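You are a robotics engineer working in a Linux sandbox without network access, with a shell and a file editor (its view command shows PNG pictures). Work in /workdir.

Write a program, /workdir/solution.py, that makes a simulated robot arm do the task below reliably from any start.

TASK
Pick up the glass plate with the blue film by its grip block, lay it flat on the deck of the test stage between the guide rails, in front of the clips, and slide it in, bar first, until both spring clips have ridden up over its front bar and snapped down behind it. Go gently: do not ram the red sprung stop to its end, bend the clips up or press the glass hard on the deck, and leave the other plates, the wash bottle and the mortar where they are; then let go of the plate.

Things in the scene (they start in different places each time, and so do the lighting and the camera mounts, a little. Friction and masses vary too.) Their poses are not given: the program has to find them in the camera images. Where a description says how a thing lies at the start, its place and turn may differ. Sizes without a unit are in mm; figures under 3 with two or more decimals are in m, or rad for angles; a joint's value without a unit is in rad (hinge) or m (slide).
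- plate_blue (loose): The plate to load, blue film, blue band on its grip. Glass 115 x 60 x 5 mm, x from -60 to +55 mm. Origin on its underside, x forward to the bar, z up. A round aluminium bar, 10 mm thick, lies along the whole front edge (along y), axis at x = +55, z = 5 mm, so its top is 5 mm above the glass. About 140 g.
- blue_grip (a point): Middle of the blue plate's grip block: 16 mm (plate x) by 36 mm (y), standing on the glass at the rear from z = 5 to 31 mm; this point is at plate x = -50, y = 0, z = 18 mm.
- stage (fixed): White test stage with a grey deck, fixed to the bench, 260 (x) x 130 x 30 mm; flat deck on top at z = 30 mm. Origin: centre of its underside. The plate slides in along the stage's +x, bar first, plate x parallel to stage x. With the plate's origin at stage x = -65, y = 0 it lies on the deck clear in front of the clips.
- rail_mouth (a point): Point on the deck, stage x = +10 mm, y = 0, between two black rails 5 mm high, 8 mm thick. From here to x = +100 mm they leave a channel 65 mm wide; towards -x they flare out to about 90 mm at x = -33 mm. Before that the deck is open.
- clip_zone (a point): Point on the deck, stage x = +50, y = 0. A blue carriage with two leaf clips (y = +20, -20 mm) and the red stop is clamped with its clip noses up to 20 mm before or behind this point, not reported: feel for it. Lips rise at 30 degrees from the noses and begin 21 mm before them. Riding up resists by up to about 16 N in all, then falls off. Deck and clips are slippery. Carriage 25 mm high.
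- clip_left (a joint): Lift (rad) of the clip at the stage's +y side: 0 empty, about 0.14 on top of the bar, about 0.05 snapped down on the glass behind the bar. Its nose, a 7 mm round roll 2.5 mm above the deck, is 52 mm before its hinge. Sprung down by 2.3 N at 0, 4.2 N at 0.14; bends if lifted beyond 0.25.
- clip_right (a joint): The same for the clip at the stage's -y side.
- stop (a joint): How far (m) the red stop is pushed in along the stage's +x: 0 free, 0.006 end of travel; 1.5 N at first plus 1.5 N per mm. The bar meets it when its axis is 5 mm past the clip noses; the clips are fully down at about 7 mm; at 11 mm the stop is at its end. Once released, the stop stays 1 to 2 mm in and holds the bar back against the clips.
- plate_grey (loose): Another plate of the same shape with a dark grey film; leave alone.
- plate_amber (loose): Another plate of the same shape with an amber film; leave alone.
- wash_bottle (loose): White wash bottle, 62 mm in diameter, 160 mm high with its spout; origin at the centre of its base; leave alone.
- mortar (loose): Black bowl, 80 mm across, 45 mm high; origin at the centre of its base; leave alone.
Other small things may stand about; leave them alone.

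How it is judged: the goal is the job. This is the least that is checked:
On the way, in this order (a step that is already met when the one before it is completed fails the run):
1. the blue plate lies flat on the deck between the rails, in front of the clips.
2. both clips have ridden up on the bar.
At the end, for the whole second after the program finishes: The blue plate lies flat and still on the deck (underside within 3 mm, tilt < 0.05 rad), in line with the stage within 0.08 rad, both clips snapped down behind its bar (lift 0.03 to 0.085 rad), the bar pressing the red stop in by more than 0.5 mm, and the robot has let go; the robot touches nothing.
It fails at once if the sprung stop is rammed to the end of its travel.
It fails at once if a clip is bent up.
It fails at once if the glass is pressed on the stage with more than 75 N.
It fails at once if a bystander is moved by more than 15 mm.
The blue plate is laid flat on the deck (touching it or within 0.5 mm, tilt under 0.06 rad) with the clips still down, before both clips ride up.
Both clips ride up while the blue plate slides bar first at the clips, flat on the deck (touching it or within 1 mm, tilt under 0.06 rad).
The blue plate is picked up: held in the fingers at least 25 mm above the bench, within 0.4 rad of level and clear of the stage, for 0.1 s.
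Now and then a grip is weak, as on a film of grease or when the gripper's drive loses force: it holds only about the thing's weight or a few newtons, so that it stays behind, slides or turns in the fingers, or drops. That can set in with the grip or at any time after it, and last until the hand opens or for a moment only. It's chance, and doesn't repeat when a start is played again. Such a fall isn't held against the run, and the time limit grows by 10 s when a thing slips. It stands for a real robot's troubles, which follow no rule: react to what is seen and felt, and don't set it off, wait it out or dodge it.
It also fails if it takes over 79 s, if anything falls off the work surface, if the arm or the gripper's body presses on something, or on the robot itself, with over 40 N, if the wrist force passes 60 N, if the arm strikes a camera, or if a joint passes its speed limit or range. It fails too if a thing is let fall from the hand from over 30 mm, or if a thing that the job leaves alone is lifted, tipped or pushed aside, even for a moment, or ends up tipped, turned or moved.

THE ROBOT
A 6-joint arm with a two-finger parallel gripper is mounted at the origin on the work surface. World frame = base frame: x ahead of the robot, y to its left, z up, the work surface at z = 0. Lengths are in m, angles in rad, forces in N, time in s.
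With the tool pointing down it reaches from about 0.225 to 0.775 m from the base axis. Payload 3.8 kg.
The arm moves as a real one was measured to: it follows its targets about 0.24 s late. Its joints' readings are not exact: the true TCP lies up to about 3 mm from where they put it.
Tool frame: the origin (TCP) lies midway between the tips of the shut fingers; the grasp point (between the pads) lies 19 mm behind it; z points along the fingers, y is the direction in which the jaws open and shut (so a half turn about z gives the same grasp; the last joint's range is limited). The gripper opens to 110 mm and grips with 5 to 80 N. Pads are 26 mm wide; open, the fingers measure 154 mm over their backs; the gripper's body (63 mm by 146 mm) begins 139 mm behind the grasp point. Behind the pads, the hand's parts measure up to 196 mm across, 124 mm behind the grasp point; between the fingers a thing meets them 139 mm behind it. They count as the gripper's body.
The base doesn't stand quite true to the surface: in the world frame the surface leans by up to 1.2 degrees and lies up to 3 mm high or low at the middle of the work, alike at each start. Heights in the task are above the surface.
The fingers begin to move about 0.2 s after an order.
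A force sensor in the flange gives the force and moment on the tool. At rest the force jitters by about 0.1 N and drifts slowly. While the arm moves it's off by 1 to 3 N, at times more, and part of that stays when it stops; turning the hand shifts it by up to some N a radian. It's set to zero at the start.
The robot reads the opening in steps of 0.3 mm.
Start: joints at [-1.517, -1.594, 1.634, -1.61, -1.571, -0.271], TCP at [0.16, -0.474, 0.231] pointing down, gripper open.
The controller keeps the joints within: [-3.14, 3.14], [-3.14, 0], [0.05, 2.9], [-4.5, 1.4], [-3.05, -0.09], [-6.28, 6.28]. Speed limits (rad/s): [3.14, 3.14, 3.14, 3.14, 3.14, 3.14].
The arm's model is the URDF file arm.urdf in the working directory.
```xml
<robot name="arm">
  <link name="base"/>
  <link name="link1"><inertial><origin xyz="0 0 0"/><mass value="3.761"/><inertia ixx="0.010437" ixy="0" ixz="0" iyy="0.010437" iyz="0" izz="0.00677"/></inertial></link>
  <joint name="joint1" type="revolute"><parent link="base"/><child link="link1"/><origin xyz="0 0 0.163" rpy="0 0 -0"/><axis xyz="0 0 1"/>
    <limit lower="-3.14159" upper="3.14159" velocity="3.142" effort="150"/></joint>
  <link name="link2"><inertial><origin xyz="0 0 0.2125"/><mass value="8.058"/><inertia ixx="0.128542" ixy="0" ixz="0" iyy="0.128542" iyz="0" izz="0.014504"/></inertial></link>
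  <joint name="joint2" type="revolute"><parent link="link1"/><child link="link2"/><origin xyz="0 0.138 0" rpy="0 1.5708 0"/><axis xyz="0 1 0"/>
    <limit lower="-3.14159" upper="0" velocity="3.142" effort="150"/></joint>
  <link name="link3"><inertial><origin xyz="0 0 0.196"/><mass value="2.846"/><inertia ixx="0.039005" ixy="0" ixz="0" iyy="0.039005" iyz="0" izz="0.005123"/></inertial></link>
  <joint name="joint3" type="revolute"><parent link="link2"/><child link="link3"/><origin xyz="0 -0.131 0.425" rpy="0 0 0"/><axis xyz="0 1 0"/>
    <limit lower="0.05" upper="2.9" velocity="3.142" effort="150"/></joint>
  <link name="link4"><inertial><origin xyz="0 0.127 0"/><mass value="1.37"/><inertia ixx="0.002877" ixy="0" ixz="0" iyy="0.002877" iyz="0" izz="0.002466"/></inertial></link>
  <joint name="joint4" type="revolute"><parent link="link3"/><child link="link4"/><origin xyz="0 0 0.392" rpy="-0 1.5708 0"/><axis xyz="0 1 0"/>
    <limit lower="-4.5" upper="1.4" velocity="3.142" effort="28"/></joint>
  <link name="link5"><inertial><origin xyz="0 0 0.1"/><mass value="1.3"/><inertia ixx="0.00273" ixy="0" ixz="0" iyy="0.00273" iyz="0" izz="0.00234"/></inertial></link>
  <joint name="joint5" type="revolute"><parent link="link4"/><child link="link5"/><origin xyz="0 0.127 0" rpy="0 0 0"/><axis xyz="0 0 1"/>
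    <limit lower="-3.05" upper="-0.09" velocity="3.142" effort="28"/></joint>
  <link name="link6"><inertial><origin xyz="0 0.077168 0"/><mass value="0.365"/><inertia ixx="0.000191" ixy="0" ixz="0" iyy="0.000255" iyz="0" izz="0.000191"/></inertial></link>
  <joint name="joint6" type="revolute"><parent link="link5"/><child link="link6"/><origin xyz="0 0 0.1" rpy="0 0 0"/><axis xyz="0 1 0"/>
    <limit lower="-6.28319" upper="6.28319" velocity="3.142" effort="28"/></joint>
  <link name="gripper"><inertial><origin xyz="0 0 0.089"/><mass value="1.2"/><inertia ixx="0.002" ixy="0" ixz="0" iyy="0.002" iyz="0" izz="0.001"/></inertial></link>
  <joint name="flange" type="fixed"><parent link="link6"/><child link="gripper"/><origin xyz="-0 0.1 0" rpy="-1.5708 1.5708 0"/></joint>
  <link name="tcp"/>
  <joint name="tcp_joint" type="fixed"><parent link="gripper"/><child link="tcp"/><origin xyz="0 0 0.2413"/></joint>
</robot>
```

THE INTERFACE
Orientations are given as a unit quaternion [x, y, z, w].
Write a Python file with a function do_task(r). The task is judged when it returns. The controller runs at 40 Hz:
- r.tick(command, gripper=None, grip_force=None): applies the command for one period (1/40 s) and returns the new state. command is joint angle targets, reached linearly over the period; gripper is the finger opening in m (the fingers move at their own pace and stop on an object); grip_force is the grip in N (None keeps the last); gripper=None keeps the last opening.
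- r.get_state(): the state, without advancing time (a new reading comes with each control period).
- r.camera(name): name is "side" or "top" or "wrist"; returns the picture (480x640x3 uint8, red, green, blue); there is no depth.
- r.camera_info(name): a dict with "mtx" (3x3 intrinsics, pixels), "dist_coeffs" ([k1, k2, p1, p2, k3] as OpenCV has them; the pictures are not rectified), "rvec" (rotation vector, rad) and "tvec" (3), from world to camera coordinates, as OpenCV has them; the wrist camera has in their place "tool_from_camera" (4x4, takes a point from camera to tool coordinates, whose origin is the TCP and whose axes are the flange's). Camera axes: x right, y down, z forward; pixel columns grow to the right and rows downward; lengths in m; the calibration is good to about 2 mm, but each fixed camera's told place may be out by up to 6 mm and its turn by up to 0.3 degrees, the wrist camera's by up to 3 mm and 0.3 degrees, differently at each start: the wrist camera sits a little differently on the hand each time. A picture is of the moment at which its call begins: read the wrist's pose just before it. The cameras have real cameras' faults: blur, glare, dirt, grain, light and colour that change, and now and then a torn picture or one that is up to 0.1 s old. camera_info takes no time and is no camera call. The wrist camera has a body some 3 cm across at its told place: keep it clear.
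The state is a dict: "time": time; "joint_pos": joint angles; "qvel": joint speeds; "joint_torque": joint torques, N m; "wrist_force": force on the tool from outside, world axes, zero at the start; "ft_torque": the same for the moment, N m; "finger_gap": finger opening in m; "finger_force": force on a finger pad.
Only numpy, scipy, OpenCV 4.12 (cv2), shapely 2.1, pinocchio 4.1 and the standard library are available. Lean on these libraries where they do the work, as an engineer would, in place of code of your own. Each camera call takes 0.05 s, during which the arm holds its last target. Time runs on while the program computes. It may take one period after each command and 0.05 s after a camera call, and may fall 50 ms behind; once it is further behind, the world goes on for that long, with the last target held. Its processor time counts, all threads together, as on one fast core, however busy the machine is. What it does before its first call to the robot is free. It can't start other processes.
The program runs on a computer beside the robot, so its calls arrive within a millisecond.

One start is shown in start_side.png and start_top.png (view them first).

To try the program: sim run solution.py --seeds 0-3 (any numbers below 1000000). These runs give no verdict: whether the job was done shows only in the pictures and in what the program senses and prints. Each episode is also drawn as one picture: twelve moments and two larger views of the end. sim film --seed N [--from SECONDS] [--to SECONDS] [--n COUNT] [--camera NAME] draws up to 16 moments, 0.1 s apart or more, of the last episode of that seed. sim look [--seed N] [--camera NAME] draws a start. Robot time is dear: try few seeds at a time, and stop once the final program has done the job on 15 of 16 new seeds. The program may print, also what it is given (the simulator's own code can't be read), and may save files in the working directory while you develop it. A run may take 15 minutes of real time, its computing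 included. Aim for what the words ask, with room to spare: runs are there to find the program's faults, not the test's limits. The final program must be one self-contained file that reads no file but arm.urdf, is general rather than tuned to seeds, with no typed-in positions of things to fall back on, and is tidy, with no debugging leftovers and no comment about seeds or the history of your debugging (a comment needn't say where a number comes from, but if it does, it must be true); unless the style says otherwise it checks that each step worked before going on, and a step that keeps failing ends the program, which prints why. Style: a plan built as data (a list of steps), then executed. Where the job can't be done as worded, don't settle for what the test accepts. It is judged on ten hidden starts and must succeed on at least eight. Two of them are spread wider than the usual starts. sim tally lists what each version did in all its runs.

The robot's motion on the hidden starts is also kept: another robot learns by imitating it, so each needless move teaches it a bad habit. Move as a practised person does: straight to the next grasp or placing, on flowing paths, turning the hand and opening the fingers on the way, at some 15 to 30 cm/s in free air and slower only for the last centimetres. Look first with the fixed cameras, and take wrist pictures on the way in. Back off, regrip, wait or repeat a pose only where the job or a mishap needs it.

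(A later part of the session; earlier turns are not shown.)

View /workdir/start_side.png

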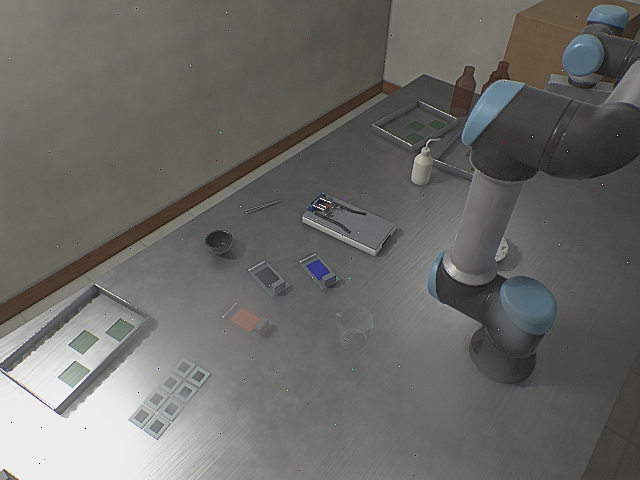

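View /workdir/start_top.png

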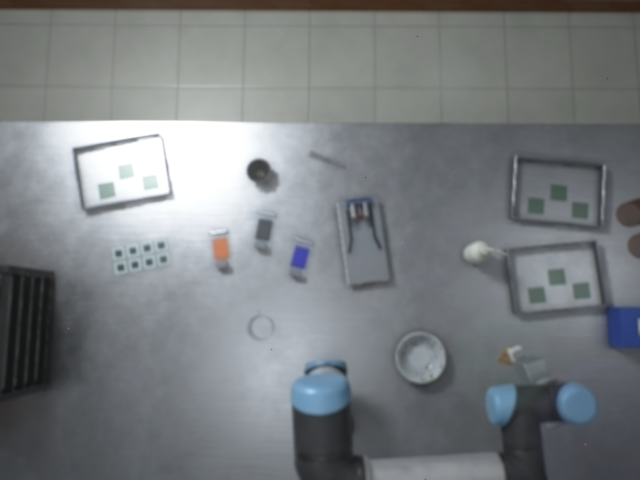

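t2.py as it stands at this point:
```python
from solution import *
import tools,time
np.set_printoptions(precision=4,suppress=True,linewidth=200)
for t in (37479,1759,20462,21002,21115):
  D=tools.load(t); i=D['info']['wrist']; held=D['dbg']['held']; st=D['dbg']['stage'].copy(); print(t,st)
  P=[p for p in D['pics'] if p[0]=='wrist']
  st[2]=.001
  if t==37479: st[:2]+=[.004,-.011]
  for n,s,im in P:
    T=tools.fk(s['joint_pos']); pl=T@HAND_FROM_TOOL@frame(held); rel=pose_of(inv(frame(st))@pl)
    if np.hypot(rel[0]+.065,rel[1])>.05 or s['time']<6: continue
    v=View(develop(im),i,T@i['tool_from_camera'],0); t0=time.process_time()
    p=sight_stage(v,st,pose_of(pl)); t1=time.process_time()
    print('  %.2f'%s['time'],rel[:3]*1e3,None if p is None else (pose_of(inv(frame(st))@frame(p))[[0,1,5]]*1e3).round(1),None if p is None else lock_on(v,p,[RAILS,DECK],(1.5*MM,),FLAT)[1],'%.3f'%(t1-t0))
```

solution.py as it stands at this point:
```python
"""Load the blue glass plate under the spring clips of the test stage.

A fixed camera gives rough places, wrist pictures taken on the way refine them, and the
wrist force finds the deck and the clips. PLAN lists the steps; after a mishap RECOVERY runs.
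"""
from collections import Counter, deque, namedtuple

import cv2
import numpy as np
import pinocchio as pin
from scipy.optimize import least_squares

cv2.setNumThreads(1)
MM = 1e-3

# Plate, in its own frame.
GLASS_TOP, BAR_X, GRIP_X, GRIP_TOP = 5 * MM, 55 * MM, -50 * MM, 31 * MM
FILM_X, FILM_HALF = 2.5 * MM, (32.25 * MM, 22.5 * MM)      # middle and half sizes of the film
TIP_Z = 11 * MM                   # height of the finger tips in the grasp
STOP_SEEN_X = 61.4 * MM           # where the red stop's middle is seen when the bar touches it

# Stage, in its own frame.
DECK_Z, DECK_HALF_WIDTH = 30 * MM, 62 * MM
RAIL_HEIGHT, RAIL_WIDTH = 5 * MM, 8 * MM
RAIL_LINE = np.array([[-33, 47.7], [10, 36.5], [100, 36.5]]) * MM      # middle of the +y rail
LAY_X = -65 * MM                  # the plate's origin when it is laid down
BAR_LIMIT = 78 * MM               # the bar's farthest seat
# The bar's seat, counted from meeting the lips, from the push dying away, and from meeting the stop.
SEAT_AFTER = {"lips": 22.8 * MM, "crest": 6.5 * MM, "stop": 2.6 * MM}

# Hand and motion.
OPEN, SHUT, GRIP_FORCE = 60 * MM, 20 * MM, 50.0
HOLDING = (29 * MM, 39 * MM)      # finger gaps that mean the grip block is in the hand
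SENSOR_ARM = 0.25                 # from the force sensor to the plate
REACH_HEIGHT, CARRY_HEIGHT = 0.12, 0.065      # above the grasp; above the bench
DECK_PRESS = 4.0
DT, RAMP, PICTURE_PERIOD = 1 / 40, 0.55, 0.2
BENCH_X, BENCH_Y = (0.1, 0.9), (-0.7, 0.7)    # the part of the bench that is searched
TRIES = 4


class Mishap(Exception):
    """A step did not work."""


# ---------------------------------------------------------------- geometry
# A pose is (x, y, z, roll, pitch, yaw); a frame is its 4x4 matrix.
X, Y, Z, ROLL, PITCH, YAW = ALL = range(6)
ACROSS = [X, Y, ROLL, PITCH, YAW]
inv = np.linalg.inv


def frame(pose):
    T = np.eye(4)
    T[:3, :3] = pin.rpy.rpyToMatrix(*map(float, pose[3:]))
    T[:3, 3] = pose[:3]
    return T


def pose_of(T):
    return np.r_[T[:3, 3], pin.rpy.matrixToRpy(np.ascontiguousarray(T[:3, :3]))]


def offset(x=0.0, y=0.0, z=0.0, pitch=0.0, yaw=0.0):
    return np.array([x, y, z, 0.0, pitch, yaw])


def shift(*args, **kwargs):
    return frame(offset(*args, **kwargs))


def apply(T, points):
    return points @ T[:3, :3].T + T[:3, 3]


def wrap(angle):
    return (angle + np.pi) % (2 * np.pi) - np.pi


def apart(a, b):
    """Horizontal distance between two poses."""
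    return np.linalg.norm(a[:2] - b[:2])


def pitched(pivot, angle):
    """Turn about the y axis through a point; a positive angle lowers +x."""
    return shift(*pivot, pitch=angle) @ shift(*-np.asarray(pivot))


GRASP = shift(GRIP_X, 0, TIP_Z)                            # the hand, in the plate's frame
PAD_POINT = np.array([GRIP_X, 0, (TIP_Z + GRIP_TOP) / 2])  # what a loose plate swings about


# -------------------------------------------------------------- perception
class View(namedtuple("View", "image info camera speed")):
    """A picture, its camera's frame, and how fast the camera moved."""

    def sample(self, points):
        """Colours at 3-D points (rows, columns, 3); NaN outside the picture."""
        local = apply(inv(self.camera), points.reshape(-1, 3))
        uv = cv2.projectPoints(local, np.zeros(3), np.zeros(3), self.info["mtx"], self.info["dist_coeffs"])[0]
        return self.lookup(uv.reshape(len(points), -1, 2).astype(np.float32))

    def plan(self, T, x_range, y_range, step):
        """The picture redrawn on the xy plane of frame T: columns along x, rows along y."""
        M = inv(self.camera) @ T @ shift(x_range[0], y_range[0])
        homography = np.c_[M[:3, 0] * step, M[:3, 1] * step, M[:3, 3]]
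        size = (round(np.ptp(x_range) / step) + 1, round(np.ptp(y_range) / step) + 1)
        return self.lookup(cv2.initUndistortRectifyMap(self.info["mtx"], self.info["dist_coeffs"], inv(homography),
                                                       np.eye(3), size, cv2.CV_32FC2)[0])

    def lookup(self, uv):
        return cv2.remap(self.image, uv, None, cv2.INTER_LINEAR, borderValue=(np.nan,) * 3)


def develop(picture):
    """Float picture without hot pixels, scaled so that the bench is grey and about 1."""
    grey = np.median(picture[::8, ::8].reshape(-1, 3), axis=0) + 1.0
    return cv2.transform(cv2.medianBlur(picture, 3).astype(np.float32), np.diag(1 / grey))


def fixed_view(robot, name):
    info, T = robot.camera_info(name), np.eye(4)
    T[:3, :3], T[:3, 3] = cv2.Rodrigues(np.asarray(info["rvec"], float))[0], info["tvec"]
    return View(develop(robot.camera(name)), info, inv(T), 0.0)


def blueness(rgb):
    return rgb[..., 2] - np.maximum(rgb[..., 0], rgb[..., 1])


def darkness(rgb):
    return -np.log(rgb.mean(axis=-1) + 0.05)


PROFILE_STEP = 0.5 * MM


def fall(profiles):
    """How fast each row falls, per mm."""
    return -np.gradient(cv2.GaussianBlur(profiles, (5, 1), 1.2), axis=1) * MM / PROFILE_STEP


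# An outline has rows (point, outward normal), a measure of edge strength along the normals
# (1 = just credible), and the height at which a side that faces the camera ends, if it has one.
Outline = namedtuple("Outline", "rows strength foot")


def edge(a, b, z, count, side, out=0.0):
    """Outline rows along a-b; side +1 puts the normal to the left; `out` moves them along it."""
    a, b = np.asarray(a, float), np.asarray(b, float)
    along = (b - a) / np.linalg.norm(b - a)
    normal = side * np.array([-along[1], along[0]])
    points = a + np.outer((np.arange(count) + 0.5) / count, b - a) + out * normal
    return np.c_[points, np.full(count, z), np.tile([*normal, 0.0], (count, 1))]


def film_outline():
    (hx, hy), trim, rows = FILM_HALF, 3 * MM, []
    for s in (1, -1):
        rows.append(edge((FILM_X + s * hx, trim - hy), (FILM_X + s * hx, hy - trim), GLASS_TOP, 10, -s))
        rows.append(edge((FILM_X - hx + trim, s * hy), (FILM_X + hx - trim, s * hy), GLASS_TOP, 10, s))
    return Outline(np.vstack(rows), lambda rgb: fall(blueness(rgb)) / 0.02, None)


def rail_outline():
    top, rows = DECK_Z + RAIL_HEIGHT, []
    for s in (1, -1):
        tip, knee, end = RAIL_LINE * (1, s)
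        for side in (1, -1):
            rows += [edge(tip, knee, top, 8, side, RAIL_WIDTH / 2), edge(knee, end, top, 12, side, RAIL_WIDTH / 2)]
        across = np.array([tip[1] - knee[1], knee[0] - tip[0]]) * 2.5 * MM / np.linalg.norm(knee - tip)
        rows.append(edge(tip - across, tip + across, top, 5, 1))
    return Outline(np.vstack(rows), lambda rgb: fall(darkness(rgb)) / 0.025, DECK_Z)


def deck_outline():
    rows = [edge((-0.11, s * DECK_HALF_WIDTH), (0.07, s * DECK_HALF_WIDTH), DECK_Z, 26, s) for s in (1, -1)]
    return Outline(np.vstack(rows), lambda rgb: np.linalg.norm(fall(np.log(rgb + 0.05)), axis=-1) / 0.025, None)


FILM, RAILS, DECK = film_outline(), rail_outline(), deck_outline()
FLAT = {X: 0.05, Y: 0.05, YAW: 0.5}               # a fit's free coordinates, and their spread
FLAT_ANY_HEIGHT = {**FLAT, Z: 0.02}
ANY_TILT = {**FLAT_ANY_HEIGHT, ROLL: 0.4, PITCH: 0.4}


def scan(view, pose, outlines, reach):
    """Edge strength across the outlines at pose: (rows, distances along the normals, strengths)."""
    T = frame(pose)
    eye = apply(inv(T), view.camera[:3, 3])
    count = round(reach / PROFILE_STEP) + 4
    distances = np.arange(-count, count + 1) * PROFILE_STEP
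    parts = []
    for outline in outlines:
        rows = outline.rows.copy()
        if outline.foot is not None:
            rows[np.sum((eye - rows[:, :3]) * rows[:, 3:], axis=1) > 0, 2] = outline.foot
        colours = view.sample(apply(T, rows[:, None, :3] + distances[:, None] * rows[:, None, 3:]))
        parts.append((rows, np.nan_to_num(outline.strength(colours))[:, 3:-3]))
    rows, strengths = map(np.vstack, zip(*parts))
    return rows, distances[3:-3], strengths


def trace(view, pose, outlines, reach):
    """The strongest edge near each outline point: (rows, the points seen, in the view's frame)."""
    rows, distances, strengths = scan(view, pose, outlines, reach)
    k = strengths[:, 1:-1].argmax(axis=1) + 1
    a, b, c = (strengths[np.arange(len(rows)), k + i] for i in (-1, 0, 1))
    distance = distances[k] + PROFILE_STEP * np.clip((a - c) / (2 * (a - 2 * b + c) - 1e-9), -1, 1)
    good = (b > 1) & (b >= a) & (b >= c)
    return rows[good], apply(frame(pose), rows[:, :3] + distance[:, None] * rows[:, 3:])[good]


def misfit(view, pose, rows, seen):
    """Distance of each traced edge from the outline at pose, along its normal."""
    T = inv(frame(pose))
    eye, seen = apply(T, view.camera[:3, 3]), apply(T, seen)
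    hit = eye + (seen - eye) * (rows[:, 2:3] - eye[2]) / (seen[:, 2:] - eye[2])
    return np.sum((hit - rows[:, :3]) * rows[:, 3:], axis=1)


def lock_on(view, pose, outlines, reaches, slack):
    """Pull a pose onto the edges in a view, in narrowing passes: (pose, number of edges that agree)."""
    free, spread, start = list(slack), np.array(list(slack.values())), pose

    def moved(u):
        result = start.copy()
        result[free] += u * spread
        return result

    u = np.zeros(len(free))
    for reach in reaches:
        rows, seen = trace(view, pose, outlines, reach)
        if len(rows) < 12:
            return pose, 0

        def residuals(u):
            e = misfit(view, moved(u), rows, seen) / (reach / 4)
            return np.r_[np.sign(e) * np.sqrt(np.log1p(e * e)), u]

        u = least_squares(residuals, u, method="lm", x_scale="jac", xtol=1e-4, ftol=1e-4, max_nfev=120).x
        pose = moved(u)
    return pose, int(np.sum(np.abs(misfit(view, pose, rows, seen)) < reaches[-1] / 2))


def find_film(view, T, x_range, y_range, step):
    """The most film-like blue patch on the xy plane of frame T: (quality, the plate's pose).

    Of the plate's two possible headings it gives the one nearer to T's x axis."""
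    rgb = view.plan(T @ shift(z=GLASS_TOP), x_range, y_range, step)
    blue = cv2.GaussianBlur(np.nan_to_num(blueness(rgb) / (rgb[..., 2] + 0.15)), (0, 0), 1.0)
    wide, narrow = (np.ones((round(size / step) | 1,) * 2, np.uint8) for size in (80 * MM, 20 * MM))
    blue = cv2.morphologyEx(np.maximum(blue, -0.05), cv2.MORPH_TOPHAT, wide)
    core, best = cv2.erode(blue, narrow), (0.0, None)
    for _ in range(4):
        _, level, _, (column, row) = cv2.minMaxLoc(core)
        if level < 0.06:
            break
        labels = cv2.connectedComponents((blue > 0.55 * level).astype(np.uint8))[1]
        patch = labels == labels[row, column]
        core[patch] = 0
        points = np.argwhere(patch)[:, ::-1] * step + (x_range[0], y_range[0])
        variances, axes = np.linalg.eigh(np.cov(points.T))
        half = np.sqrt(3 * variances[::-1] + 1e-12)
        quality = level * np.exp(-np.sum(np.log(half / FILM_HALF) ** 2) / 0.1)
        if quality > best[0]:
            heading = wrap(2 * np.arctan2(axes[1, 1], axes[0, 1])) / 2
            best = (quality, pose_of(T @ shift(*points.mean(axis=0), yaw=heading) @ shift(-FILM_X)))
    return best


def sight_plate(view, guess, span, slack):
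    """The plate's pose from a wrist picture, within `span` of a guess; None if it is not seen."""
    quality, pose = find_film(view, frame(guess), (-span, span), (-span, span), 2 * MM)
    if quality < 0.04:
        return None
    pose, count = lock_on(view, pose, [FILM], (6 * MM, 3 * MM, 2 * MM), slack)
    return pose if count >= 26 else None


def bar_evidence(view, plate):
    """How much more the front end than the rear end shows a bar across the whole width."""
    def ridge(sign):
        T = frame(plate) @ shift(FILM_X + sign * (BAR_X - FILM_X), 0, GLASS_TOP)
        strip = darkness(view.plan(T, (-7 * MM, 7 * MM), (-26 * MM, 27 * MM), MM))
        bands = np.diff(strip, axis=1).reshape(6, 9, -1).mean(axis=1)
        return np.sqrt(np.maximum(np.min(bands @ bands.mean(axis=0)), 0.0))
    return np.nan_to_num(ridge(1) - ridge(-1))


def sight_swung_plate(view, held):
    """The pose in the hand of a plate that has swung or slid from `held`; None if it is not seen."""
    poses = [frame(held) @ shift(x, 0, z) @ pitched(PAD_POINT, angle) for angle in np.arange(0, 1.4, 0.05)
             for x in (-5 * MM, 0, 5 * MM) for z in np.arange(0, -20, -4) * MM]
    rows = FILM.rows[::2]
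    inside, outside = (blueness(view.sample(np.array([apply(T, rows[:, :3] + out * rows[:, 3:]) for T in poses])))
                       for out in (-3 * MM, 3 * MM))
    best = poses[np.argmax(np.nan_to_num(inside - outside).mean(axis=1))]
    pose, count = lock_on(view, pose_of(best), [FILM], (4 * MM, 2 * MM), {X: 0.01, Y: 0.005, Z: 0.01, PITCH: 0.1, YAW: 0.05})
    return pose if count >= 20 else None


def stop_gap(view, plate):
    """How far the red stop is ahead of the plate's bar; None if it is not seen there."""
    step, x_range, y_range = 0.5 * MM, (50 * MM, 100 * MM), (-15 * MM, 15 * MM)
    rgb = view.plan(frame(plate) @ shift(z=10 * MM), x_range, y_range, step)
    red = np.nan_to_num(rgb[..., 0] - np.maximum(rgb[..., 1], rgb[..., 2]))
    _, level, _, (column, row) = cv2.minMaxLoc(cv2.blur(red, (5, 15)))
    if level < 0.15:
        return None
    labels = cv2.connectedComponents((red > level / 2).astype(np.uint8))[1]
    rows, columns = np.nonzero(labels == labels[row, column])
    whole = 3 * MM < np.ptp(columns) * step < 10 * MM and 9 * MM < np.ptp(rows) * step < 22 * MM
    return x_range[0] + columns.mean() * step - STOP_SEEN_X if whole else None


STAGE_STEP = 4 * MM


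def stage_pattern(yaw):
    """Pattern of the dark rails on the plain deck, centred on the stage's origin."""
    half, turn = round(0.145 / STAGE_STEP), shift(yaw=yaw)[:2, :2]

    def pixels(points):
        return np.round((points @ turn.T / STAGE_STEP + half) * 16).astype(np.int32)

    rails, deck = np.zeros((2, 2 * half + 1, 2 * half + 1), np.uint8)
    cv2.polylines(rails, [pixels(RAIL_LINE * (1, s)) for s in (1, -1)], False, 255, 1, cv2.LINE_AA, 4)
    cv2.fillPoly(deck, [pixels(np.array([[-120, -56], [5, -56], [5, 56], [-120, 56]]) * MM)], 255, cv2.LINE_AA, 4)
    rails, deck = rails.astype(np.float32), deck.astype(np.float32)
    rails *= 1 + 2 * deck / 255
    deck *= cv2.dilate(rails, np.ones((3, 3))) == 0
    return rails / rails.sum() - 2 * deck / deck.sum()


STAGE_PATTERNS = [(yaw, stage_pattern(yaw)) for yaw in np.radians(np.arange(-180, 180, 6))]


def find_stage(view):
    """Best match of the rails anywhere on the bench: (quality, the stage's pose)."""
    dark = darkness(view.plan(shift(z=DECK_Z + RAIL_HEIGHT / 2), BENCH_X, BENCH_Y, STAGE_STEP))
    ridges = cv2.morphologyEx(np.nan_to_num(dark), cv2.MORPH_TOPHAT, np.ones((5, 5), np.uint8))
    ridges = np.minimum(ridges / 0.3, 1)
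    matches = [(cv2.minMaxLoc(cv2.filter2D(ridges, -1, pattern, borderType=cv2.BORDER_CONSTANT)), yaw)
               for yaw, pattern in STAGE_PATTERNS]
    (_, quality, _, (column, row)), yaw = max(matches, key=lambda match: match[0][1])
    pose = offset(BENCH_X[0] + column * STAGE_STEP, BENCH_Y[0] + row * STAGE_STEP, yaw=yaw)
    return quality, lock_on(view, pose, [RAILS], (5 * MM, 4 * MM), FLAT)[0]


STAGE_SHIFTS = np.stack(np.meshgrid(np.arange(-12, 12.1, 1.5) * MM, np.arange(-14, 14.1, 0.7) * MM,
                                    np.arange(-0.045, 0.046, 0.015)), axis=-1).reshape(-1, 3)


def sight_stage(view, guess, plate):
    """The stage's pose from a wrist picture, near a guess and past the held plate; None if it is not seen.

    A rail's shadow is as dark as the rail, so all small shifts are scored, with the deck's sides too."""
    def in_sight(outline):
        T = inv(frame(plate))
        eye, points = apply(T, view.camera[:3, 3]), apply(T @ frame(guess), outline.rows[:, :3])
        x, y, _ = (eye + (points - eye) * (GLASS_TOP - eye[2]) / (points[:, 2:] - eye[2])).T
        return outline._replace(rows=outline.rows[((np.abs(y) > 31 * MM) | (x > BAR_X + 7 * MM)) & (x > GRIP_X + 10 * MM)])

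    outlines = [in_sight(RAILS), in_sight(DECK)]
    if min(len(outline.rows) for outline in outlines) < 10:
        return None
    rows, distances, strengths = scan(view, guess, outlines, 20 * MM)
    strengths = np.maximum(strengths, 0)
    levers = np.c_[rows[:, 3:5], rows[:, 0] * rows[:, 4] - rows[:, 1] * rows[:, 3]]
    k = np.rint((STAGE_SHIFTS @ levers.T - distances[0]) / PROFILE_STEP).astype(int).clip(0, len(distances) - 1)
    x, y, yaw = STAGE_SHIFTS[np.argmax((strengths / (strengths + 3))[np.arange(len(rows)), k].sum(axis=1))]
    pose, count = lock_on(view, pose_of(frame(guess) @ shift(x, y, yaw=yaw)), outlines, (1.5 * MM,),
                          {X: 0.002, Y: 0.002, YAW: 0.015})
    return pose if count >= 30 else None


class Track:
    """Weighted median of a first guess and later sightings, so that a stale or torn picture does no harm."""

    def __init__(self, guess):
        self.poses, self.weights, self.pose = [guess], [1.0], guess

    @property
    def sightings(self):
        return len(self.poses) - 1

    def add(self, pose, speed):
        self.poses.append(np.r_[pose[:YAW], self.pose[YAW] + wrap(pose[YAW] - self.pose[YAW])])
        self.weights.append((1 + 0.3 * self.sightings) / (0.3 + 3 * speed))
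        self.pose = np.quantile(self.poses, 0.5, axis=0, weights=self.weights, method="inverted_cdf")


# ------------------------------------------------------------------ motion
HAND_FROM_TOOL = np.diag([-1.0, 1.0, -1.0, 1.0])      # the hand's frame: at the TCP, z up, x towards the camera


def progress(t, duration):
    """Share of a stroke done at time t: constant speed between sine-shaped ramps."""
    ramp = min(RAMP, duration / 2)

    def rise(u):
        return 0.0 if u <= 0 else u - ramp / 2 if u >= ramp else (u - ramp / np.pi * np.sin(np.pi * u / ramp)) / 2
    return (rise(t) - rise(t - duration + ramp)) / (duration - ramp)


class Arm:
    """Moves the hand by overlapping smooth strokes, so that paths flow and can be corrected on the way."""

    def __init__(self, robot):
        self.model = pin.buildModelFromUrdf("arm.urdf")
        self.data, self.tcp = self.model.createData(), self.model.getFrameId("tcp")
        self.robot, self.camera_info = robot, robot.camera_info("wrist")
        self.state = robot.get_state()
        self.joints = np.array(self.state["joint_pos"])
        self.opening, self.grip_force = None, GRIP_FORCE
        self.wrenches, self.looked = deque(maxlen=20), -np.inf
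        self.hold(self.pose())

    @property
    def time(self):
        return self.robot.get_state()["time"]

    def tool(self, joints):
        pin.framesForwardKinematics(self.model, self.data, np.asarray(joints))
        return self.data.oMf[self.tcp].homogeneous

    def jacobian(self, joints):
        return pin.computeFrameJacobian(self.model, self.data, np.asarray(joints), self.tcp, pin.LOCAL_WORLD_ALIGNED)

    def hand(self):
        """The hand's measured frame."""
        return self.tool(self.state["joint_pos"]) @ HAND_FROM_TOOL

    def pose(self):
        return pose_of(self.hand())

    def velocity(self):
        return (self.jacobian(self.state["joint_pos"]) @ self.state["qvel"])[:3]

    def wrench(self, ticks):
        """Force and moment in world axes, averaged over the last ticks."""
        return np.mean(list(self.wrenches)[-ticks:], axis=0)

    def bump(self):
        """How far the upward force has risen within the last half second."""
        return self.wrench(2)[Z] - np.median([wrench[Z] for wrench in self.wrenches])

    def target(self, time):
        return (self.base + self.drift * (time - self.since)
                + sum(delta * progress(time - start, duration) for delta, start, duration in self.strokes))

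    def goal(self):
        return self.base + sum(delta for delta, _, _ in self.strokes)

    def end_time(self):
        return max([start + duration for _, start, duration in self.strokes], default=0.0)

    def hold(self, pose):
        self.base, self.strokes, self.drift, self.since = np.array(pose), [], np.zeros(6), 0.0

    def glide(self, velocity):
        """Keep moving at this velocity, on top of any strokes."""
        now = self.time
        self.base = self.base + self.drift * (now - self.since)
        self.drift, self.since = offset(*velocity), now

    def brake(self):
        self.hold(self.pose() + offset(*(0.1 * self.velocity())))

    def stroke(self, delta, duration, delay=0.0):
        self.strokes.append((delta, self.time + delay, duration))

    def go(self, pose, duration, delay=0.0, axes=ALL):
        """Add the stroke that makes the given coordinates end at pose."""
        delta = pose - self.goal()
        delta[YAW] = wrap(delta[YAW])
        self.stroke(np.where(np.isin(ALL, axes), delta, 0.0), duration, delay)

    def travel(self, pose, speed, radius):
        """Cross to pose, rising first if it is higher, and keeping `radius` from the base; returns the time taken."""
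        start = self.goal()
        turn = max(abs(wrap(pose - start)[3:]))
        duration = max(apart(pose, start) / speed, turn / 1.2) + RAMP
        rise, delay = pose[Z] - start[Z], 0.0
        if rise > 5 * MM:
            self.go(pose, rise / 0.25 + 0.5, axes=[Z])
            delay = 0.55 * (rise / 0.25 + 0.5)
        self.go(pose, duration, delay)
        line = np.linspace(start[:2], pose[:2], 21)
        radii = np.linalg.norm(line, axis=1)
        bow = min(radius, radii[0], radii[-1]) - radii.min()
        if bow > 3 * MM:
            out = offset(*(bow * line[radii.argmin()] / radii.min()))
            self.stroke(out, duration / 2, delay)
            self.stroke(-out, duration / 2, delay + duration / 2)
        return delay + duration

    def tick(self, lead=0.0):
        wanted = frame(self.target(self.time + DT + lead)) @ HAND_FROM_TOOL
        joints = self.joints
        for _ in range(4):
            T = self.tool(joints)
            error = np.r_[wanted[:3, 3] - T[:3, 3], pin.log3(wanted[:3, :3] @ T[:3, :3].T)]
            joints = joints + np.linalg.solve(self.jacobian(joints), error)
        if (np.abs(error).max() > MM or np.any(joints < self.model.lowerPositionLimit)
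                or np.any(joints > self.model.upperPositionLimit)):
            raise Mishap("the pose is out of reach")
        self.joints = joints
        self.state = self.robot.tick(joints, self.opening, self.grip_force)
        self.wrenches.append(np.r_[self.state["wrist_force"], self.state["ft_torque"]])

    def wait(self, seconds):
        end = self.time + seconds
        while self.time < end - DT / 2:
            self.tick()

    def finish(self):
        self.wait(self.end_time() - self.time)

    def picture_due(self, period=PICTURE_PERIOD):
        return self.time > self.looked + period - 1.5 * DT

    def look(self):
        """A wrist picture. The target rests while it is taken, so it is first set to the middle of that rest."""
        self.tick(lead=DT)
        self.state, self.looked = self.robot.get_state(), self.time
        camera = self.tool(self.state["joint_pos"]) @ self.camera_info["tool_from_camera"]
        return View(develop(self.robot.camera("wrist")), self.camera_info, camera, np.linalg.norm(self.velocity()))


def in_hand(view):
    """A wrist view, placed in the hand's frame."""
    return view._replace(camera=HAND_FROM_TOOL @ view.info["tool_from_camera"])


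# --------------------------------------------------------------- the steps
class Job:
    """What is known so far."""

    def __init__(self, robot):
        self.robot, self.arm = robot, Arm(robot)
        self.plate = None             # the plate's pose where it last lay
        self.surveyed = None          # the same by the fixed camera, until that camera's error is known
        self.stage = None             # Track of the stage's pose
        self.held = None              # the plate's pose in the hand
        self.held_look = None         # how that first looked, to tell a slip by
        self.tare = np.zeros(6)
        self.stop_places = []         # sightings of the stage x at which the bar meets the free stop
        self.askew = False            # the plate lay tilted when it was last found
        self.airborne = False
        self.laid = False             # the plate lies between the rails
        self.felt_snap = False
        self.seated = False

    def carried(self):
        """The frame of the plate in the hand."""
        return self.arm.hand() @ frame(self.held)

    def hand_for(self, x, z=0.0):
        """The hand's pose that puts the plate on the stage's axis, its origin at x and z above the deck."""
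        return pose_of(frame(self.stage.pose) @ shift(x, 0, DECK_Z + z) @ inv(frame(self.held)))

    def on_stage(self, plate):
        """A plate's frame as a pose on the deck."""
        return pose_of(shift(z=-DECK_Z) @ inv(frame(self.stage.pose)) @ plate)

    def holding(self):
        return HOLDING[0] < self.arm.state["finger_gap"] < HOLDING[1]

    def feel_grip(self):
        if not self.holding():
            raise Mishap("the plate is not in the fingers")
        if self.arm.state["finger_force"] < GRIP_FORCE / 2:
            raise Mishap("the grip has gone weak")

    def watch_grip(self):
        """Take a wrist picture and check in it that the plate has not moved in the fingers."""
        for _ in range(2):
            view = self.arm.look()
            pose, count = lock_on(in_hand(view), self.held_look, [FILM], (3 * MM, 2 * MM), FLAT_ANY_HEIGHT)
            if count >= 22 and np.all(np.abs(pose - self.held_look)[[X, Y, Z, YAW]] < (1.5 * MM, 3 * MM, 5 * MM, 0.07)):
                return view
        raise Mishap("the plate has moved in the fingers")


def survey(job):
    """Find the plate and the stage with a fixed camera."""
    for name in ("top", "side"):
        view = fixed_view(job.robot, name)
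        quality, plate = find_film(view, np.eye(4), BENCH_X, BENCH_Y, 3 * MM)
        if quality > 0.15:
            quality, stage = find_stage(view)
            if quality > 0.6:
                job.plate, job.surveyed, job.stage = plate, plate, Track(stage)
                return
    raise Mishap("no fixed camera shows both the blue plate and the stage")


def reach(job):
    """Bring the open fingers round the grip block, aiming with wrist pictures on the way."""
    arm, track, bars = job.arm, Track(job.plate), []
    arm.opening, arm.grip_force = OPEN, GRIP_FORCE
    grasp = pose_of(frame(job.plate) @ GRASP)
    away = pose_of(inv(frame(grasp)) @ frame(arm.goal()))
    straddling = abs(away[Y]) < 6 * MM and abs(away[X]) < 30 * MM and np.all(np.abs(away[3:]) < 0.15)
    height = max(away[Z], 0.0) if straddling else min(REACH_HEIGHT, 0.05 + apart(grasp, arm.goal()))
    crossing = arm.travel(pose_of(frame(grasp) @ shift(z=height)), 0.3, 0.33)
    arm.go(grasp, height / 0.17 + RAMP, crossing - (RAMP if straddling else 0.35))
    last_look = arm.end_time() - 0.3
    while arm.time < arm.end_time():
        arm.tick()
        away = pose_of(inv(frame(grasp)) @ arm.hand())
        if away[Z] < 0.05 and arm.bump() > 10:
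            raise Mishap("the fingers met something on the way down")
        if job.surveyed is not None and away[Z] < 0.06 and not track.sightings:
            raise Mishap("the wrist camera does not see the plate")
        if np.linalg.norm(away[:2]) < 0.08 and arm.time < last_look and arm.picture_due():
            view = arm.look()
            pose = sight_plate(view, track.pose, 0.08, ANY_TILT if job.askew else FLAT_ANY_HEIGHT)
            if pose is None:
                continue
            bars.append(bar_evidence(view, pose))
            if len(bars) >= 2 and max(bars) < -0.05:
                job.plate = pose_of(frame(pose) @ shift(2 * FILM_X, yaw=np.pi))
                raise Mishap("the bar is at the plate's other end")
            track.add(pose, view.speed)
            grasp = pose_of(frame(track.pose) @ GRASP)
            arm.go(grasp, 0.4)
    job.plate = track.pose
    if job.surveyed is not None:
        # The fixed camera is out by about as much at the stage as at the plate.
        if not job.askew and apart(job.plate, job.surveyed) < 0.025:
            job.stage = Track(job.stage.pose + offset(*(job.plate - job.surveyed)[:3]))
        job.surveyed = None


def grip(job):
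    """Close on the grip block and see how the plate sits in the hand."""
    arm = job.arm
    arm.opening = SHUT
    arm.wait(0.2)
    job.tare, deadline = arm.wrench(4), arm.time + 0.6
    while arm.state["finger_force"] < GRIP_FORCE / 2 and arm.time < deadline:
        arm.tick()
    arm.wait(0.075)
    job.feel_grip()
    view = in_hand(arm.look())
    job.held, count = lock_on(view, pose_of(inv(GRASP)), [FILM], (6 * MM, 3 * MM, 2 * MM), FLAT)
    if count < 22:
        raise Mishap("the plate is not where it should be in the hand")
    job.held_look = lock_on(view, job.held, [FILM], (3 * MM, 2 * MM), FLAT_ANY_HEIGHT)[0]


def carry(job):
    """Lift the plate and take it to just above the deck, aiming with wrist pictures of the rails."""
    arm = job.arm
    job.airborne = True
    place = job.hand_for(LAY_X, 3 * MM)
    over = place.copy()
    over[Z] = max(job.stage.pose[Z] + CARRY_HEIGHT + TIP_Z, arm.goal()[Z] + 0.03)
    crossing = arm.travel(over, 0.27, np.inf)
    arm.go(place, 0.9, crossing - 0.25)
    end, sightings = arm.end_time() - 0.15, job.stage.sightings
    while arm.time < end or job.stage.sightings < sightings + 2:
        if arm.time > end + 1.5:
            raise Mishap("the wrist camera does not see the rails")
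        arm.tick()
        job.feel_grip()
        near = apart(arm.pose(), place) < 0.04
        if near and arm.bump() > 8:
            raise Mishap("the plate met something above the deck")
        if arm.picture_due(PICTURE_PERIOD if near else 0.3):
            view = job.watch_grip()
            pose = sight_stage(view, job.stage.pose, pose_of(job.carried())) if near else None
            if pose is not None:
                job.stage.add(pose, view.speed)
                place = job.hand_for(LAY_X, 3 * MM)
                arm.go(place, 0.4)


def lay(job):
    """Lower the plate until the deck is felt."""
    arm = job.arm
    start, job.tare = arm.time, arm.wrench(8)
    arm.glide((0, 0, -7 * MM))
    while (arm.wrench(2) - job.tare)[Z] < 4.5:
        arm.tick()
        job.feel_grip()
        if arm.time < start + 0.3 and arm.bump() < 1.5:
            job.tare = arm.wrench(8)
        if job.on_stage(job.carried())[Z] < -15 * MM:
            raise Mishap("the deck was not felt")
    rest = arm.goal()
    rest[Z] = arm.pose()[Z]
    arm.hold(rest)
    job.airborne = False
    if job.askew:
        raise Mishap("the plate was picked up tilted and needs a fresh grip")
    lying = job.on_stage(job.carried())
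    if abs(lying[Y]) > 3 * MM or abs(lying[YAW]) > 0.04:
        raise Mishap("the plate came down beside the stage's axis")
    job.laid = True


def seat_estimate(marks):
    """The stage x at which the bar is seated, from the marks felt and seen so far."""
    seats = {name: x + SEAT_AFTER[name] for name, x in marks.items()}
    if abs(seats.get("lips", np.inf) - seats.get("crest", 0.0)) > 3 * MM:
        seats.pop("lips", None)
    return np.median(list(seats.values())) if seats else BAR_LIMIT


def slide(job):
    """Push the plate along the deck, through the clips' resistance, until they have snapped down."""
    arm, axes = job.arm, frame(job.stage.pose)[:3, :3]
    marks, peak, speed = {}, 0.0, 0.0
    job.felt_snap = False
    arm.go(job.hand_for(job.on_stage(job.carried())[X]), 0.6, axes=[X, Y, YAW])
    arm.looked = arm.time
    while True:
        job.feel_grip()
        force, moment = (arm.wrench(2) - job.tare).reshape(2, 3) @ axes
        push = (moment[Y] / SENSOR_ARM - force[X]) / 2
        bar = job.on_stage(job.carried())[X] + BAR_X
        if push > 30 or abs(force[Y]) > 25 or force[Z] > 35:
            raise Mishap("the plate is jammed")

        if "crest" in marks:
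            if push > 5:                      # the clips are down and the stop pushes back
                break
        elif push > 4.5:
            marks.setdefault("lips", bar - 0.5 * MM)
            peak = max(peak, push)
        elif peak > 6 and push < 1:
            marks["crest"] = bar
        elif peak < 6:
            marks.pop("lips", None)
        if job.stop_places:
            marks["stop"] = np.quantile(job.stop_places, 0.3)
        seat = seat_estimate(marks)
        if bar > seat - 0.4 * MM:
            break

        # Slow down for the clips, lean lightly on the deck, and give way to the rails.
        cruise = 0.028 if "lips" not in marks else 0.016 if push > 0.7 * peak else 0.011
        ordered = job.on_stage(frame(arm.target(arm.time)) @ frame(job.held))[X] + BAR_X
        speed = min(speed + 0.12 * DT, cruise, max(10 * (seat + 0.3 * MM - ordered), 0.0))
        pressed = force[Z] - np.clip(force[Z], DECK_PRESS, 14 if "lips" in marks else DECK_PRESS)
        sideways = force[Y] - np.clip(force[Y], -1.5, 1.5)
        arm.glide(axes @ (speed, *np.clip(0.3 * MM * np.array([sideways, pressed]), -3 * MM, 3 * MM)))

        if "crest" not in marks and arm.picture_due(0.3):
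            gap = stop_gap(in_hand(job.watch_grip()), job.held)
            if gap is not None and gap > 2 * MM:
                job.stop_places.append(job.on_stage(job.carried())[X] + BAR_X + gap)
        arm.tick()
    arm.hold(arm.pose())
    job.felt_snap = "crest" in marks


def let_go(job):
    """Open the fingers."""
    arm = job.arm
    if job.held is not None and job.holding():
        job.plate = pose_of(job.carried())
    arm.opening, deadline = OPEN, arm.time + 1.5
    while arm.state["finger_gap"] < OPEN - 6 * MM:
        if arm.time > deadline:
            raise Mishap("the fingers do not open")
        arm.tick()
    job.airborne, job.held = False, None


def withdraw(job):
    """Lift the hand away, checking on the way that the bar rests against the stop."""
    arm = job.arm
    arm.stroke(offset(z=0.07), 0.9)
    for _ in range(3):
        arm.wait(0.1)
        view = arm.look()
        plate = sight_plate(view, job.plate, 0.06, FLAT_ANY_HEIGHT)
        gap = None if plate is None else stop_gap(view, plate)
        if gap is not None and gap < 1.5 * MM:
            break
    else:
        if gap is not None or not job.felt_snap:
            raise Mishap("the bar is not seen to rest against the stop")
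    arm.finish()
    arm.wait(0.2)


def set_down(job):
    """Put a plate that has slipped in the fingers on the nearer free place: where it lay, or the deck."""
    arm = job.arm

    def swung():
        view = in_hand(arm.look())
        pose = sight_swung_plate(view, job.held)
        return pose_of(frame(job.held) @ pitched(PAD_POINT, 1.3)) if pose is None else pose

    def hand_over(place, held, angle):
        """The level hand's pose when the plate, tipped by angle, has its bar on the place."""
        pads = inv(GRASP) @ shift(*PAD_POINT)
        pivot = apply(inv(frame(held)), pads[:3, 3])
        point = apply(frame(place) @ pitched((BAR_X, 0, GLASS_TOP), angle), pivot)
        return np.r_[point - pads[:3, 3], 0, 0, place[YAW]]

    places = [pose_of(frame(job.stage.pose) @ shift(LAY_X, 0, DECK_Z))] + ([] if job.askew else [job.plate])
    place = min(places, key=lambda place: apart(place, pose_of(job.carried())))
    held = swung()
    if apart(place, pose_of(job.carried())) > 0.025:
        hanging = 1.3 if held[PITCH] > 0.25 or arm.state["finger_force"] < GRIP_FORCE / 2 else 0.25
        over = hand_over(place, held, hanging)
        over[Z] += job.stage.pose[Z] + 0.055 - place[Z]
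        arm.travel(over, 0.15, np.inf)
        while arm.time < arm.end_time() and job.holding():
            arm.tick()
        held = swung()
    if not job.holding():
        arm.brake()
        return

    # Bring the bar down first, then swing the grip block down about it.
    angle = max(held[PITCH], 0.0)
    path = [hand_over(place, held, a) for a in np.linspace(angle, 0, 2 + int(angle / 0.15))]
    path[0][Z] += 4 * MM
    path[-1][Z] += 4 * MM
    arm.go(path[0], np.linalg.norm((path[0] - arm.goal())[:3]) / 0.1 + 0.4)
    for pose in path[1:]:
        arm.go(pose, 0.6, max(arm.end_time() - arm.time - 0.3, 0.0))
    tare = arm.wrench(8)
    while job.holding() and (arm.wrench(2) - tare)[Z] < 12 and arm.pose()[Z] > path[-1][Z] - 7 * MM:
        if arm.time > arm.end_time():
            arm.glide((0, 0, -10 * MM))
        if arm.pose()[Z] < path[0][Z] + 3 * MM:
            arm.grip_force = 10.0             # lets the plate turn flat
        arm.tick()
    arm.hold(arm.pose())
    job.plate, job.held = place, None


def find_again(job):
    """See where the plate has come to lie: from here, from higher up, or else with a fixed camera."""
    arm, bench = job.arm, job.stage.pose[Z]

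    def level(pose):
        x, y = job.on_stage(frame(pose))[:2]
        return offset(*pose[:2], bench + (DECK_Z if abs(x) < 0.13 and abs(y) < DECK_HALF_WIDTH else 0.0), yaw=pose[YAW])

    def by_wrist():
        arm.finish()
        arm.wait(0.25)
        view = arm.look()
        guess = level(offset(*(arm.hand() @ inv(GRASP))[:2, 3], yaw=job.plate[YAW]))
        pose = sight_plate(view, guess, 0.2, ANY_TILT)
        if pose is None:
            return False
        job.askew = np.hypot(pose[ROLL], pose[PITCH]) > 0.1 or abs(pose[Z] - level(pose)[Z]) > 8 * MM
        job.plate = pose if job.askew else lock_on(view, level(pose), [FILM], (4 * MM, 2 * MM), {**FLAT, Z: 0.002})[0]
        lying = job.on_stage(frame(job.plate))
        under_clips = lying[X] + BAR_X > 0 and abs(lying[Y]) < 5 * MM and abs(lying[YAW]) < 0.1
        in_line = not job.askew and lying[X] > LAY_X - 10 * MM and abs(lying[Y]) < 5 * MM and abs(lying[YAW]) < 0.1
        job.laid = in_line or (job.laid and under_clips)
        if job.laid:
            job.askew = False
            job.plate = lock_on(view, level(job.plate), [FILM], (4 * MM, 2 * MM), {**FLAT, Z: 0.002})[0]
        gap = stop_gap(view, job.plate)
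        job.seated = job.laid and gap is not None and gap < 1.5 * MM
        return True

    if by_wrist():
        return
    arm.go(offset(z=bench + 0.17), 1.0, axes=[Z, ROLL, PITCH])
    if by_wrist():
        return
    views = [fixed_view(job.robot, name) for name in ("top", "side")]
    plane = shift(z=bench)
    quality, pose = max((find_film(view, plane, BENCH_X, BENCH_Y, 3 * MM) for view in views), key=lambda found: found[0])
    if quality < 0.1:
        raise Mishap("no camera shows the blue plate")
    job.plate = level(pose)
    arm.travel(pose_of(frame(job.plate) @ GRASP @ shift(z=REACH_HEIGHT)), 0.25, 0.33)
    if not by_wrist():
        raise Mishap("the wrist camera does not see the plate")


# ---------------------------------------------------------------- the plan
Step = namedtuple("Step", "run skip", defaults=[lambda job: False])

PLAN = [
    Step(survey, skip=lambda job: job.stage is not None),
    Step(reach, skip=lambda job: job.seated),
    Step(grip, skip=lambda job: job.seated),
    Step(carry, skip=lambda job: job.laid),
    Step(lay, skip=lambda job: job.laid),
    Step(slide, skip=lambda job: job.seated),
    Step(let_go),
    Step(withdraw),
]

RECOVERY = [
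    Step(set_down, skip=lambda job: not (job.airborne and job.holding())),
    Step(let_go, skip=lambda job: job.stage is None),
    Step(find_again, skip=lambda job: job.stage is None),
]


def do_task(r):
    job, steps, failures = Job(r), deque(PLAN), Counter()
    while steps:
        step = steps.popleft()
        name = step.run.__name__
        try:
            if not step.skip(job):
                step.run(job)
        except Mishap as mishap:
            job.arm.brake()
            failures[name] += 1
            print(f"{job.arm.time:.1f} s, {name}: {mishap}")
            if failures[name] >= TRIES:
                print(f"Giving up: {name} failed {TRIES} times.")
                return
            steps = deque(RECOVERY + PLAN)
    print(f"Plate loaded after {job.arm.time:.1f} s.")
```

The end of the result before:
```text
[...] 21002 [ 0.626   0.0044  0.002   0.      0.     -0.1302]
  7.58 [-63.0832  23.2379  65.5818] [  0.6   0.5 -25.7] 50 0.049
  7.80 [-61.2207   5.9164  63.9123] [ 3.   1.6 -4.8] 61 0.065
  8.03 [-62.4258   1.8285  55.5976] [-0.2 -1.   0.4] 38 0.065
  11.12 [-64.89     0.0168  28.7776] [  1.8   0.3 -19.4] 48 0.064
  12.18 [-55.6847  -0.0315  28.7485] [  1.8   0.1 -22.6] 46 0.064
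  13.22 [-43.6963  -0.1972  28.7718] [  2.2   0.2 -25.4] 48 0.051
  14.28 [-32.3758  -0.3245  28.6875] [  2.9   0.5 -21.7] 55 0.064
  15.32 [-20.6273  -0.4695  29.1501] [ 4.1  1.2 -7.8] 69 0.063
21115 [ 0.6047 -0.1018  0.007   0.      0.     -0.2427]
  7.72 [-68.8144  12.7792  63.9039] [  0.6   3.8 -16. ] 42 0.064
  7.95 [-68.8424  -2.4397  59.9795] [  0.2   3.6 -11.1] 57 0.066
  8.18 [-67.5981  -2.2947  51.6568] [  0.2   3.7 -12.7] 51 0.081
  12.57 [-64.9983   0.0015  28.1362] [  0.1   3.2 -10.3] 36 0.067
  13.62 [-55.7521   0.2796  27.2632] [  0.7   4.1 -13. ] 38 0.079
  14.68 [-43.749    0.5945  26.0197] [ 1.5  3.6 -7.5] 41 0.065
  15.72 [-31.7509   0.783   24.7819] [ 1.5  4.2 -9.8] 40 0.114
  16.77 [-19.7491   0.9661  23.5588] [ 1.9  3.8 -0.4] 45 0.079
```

```bash
cd /workdir; python -c "
import cProfile,pstats,io,contextlib
p=cProfile.Profile()
with contextlib.redirect_stdout(io.StringIO()): p.run(open('t2.py').read())
pstats.Stats(p).sort_stats('tottime').print_stats(10)" | tail -16 | cut -c1-150
```

```text
Traceback (most recent call last):
  File "<string>", line 5, in <module>
    pstats.Stats(p).sort_stats('tottime').print_stats(10)
    ~~~~~~~~~~~~^^^
TypeError: Cannot create or construct a <class 'pstats.Stats'> object from array([ 0.6074, -0.0986,  0.001 ,  0.    ,  0.    , -0.2431])
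```

```bash
cd /workdir; python -m cProfile -s tottime t2.py | grep -A10 tottime | cut -c1-150
python - <<'E'
s=open('solution.py').read()
a=s.index("        local = apply(inv(self.camera), points.reshape(-1, 3))"); b=s.index("    def plan(self")
s=s[:a]+'''        local = apply(inv(self.camera), points)         # cv2.projectPoints is too slow for use on the move
        x, y = local[..., 0] / local[..., 2], local[..., 1] / local[..., 2]
        (k1, k2, p1, p2, k3), K, r2 = self.info["dist_coeffs"], np.asarray(self.info["mtx"]), x * x + y * y
        gain = 1 + r2 * (k1 + r2 * (k2 + r2 * k3)) + 2 * (p1 * y + p2 * x)
        uv = np.stack([x * gain + p2 * r2, y * gain + p1 * r2], axis=-1) * K.diagonal()[:2] + K[:2, 2]
        return self.lookup(uv.astype(np.float32))

'''+s[b:]
open('solution.py','w').write(s)
E
python -m cProfile -s tottime t2.py | grep -A10 tottime | cut -c1-150; python t2.py | head -8
```

```text
   ncalls  tottime  percall  cumtime  percall filename:lineno(function)
       43    0.175    0.004    0.726    0.017 solution.py:356(sight_stage)
      254    0.119    0.000    0.119    0.000 {projectPoints}
    90/86    0.096    0.001    0.099    0.001 {built-in method _imp.create_dynamic}
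        5    0.065    0.013    0.065    0.013 {built-in method _pickle.load}
     3288    0.054    0.000    0.183    0.000 solution.py:215(misfit)
    10442    0.050    0.000    0.050    0.000 {method 'astype' of 'numpy.ndarray' objects}
     7467    0.045    0.000    0.045    0.000 solution.py:72(apply)
      495    0.043    0.000    0.043    0.000 {built-in method marshal.loads}
     8013    0.040    0.000    0.040    0.000 {method 'reduce' of 'numpy.ufunc' objects}
     3537    0.039    0.000    0.054    0.000 _index_tricks_impl.py:344(__getitem__)
   ncalls  tottime  percall  cumtime  percall filename:lineno(function)
       43    0.166    0.004    0.629    0.015 solution.py:359(sight_stage)
    90/86    0.097    0.001    0.101    0.001 {built-in method _imp.create_dynamic}
        5    0.069    0.014    0.069    0.014 {built-in method _pickle.load}
     3288    0.052    0.000    0.178    0.000 solution.py:218(misfit)
    10442    0.050    0.000    0.050    0.000 {method 'astype' of 'numpy.ndarray' objects}
     7467    0.045    0.000    0.045    0.000 solution.py:72(apply)
      495    0.043    0.000    0.043    0.000 {built-in method marshal.loads}
     8013    0.042    0.000    0.042    0.000 {method 'reduce' of 'numpy.ufunc' objects}
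     3537    0.039    0.000    0.053    0.000 _index_tricks_impl.py:344(__getitem__)
     3943    0.031    0.000    0.066    0.000 _linalg.py:557(inv)
37479 [ 0.5703 -0.1696  0.      0.      0.      0.2775]
  8.50 [-55.7072  33.5583  67.2363] [ -4.8  -0.8 -32.4] 63 0.045
  8.72 [-63.8468  15.9161  65.6909] [ -6.4  -0.7 -14.7] 56 0.064
  8.93 [-65.4502  12.4987  58.3801] [ -6.4  -0.6 -13.1] 66 0.046
  9.15 [-65.8083  11.8309  45.258 ] [-5.2 -0.5 -8.8] 65 0.050
  11.30 [-65.72    11.5535  30.7781] [-5.8 -0.6 -8.4] 62 0.049
  12.35 [-56.5125  11.3259  30.556 ] [ -5.5  -0.4 -11.4] 67 0.048
  13.40 [-44.5076  11.1694  30.5993] [-4.5 -0.5 -8.3] 71 0.063
```

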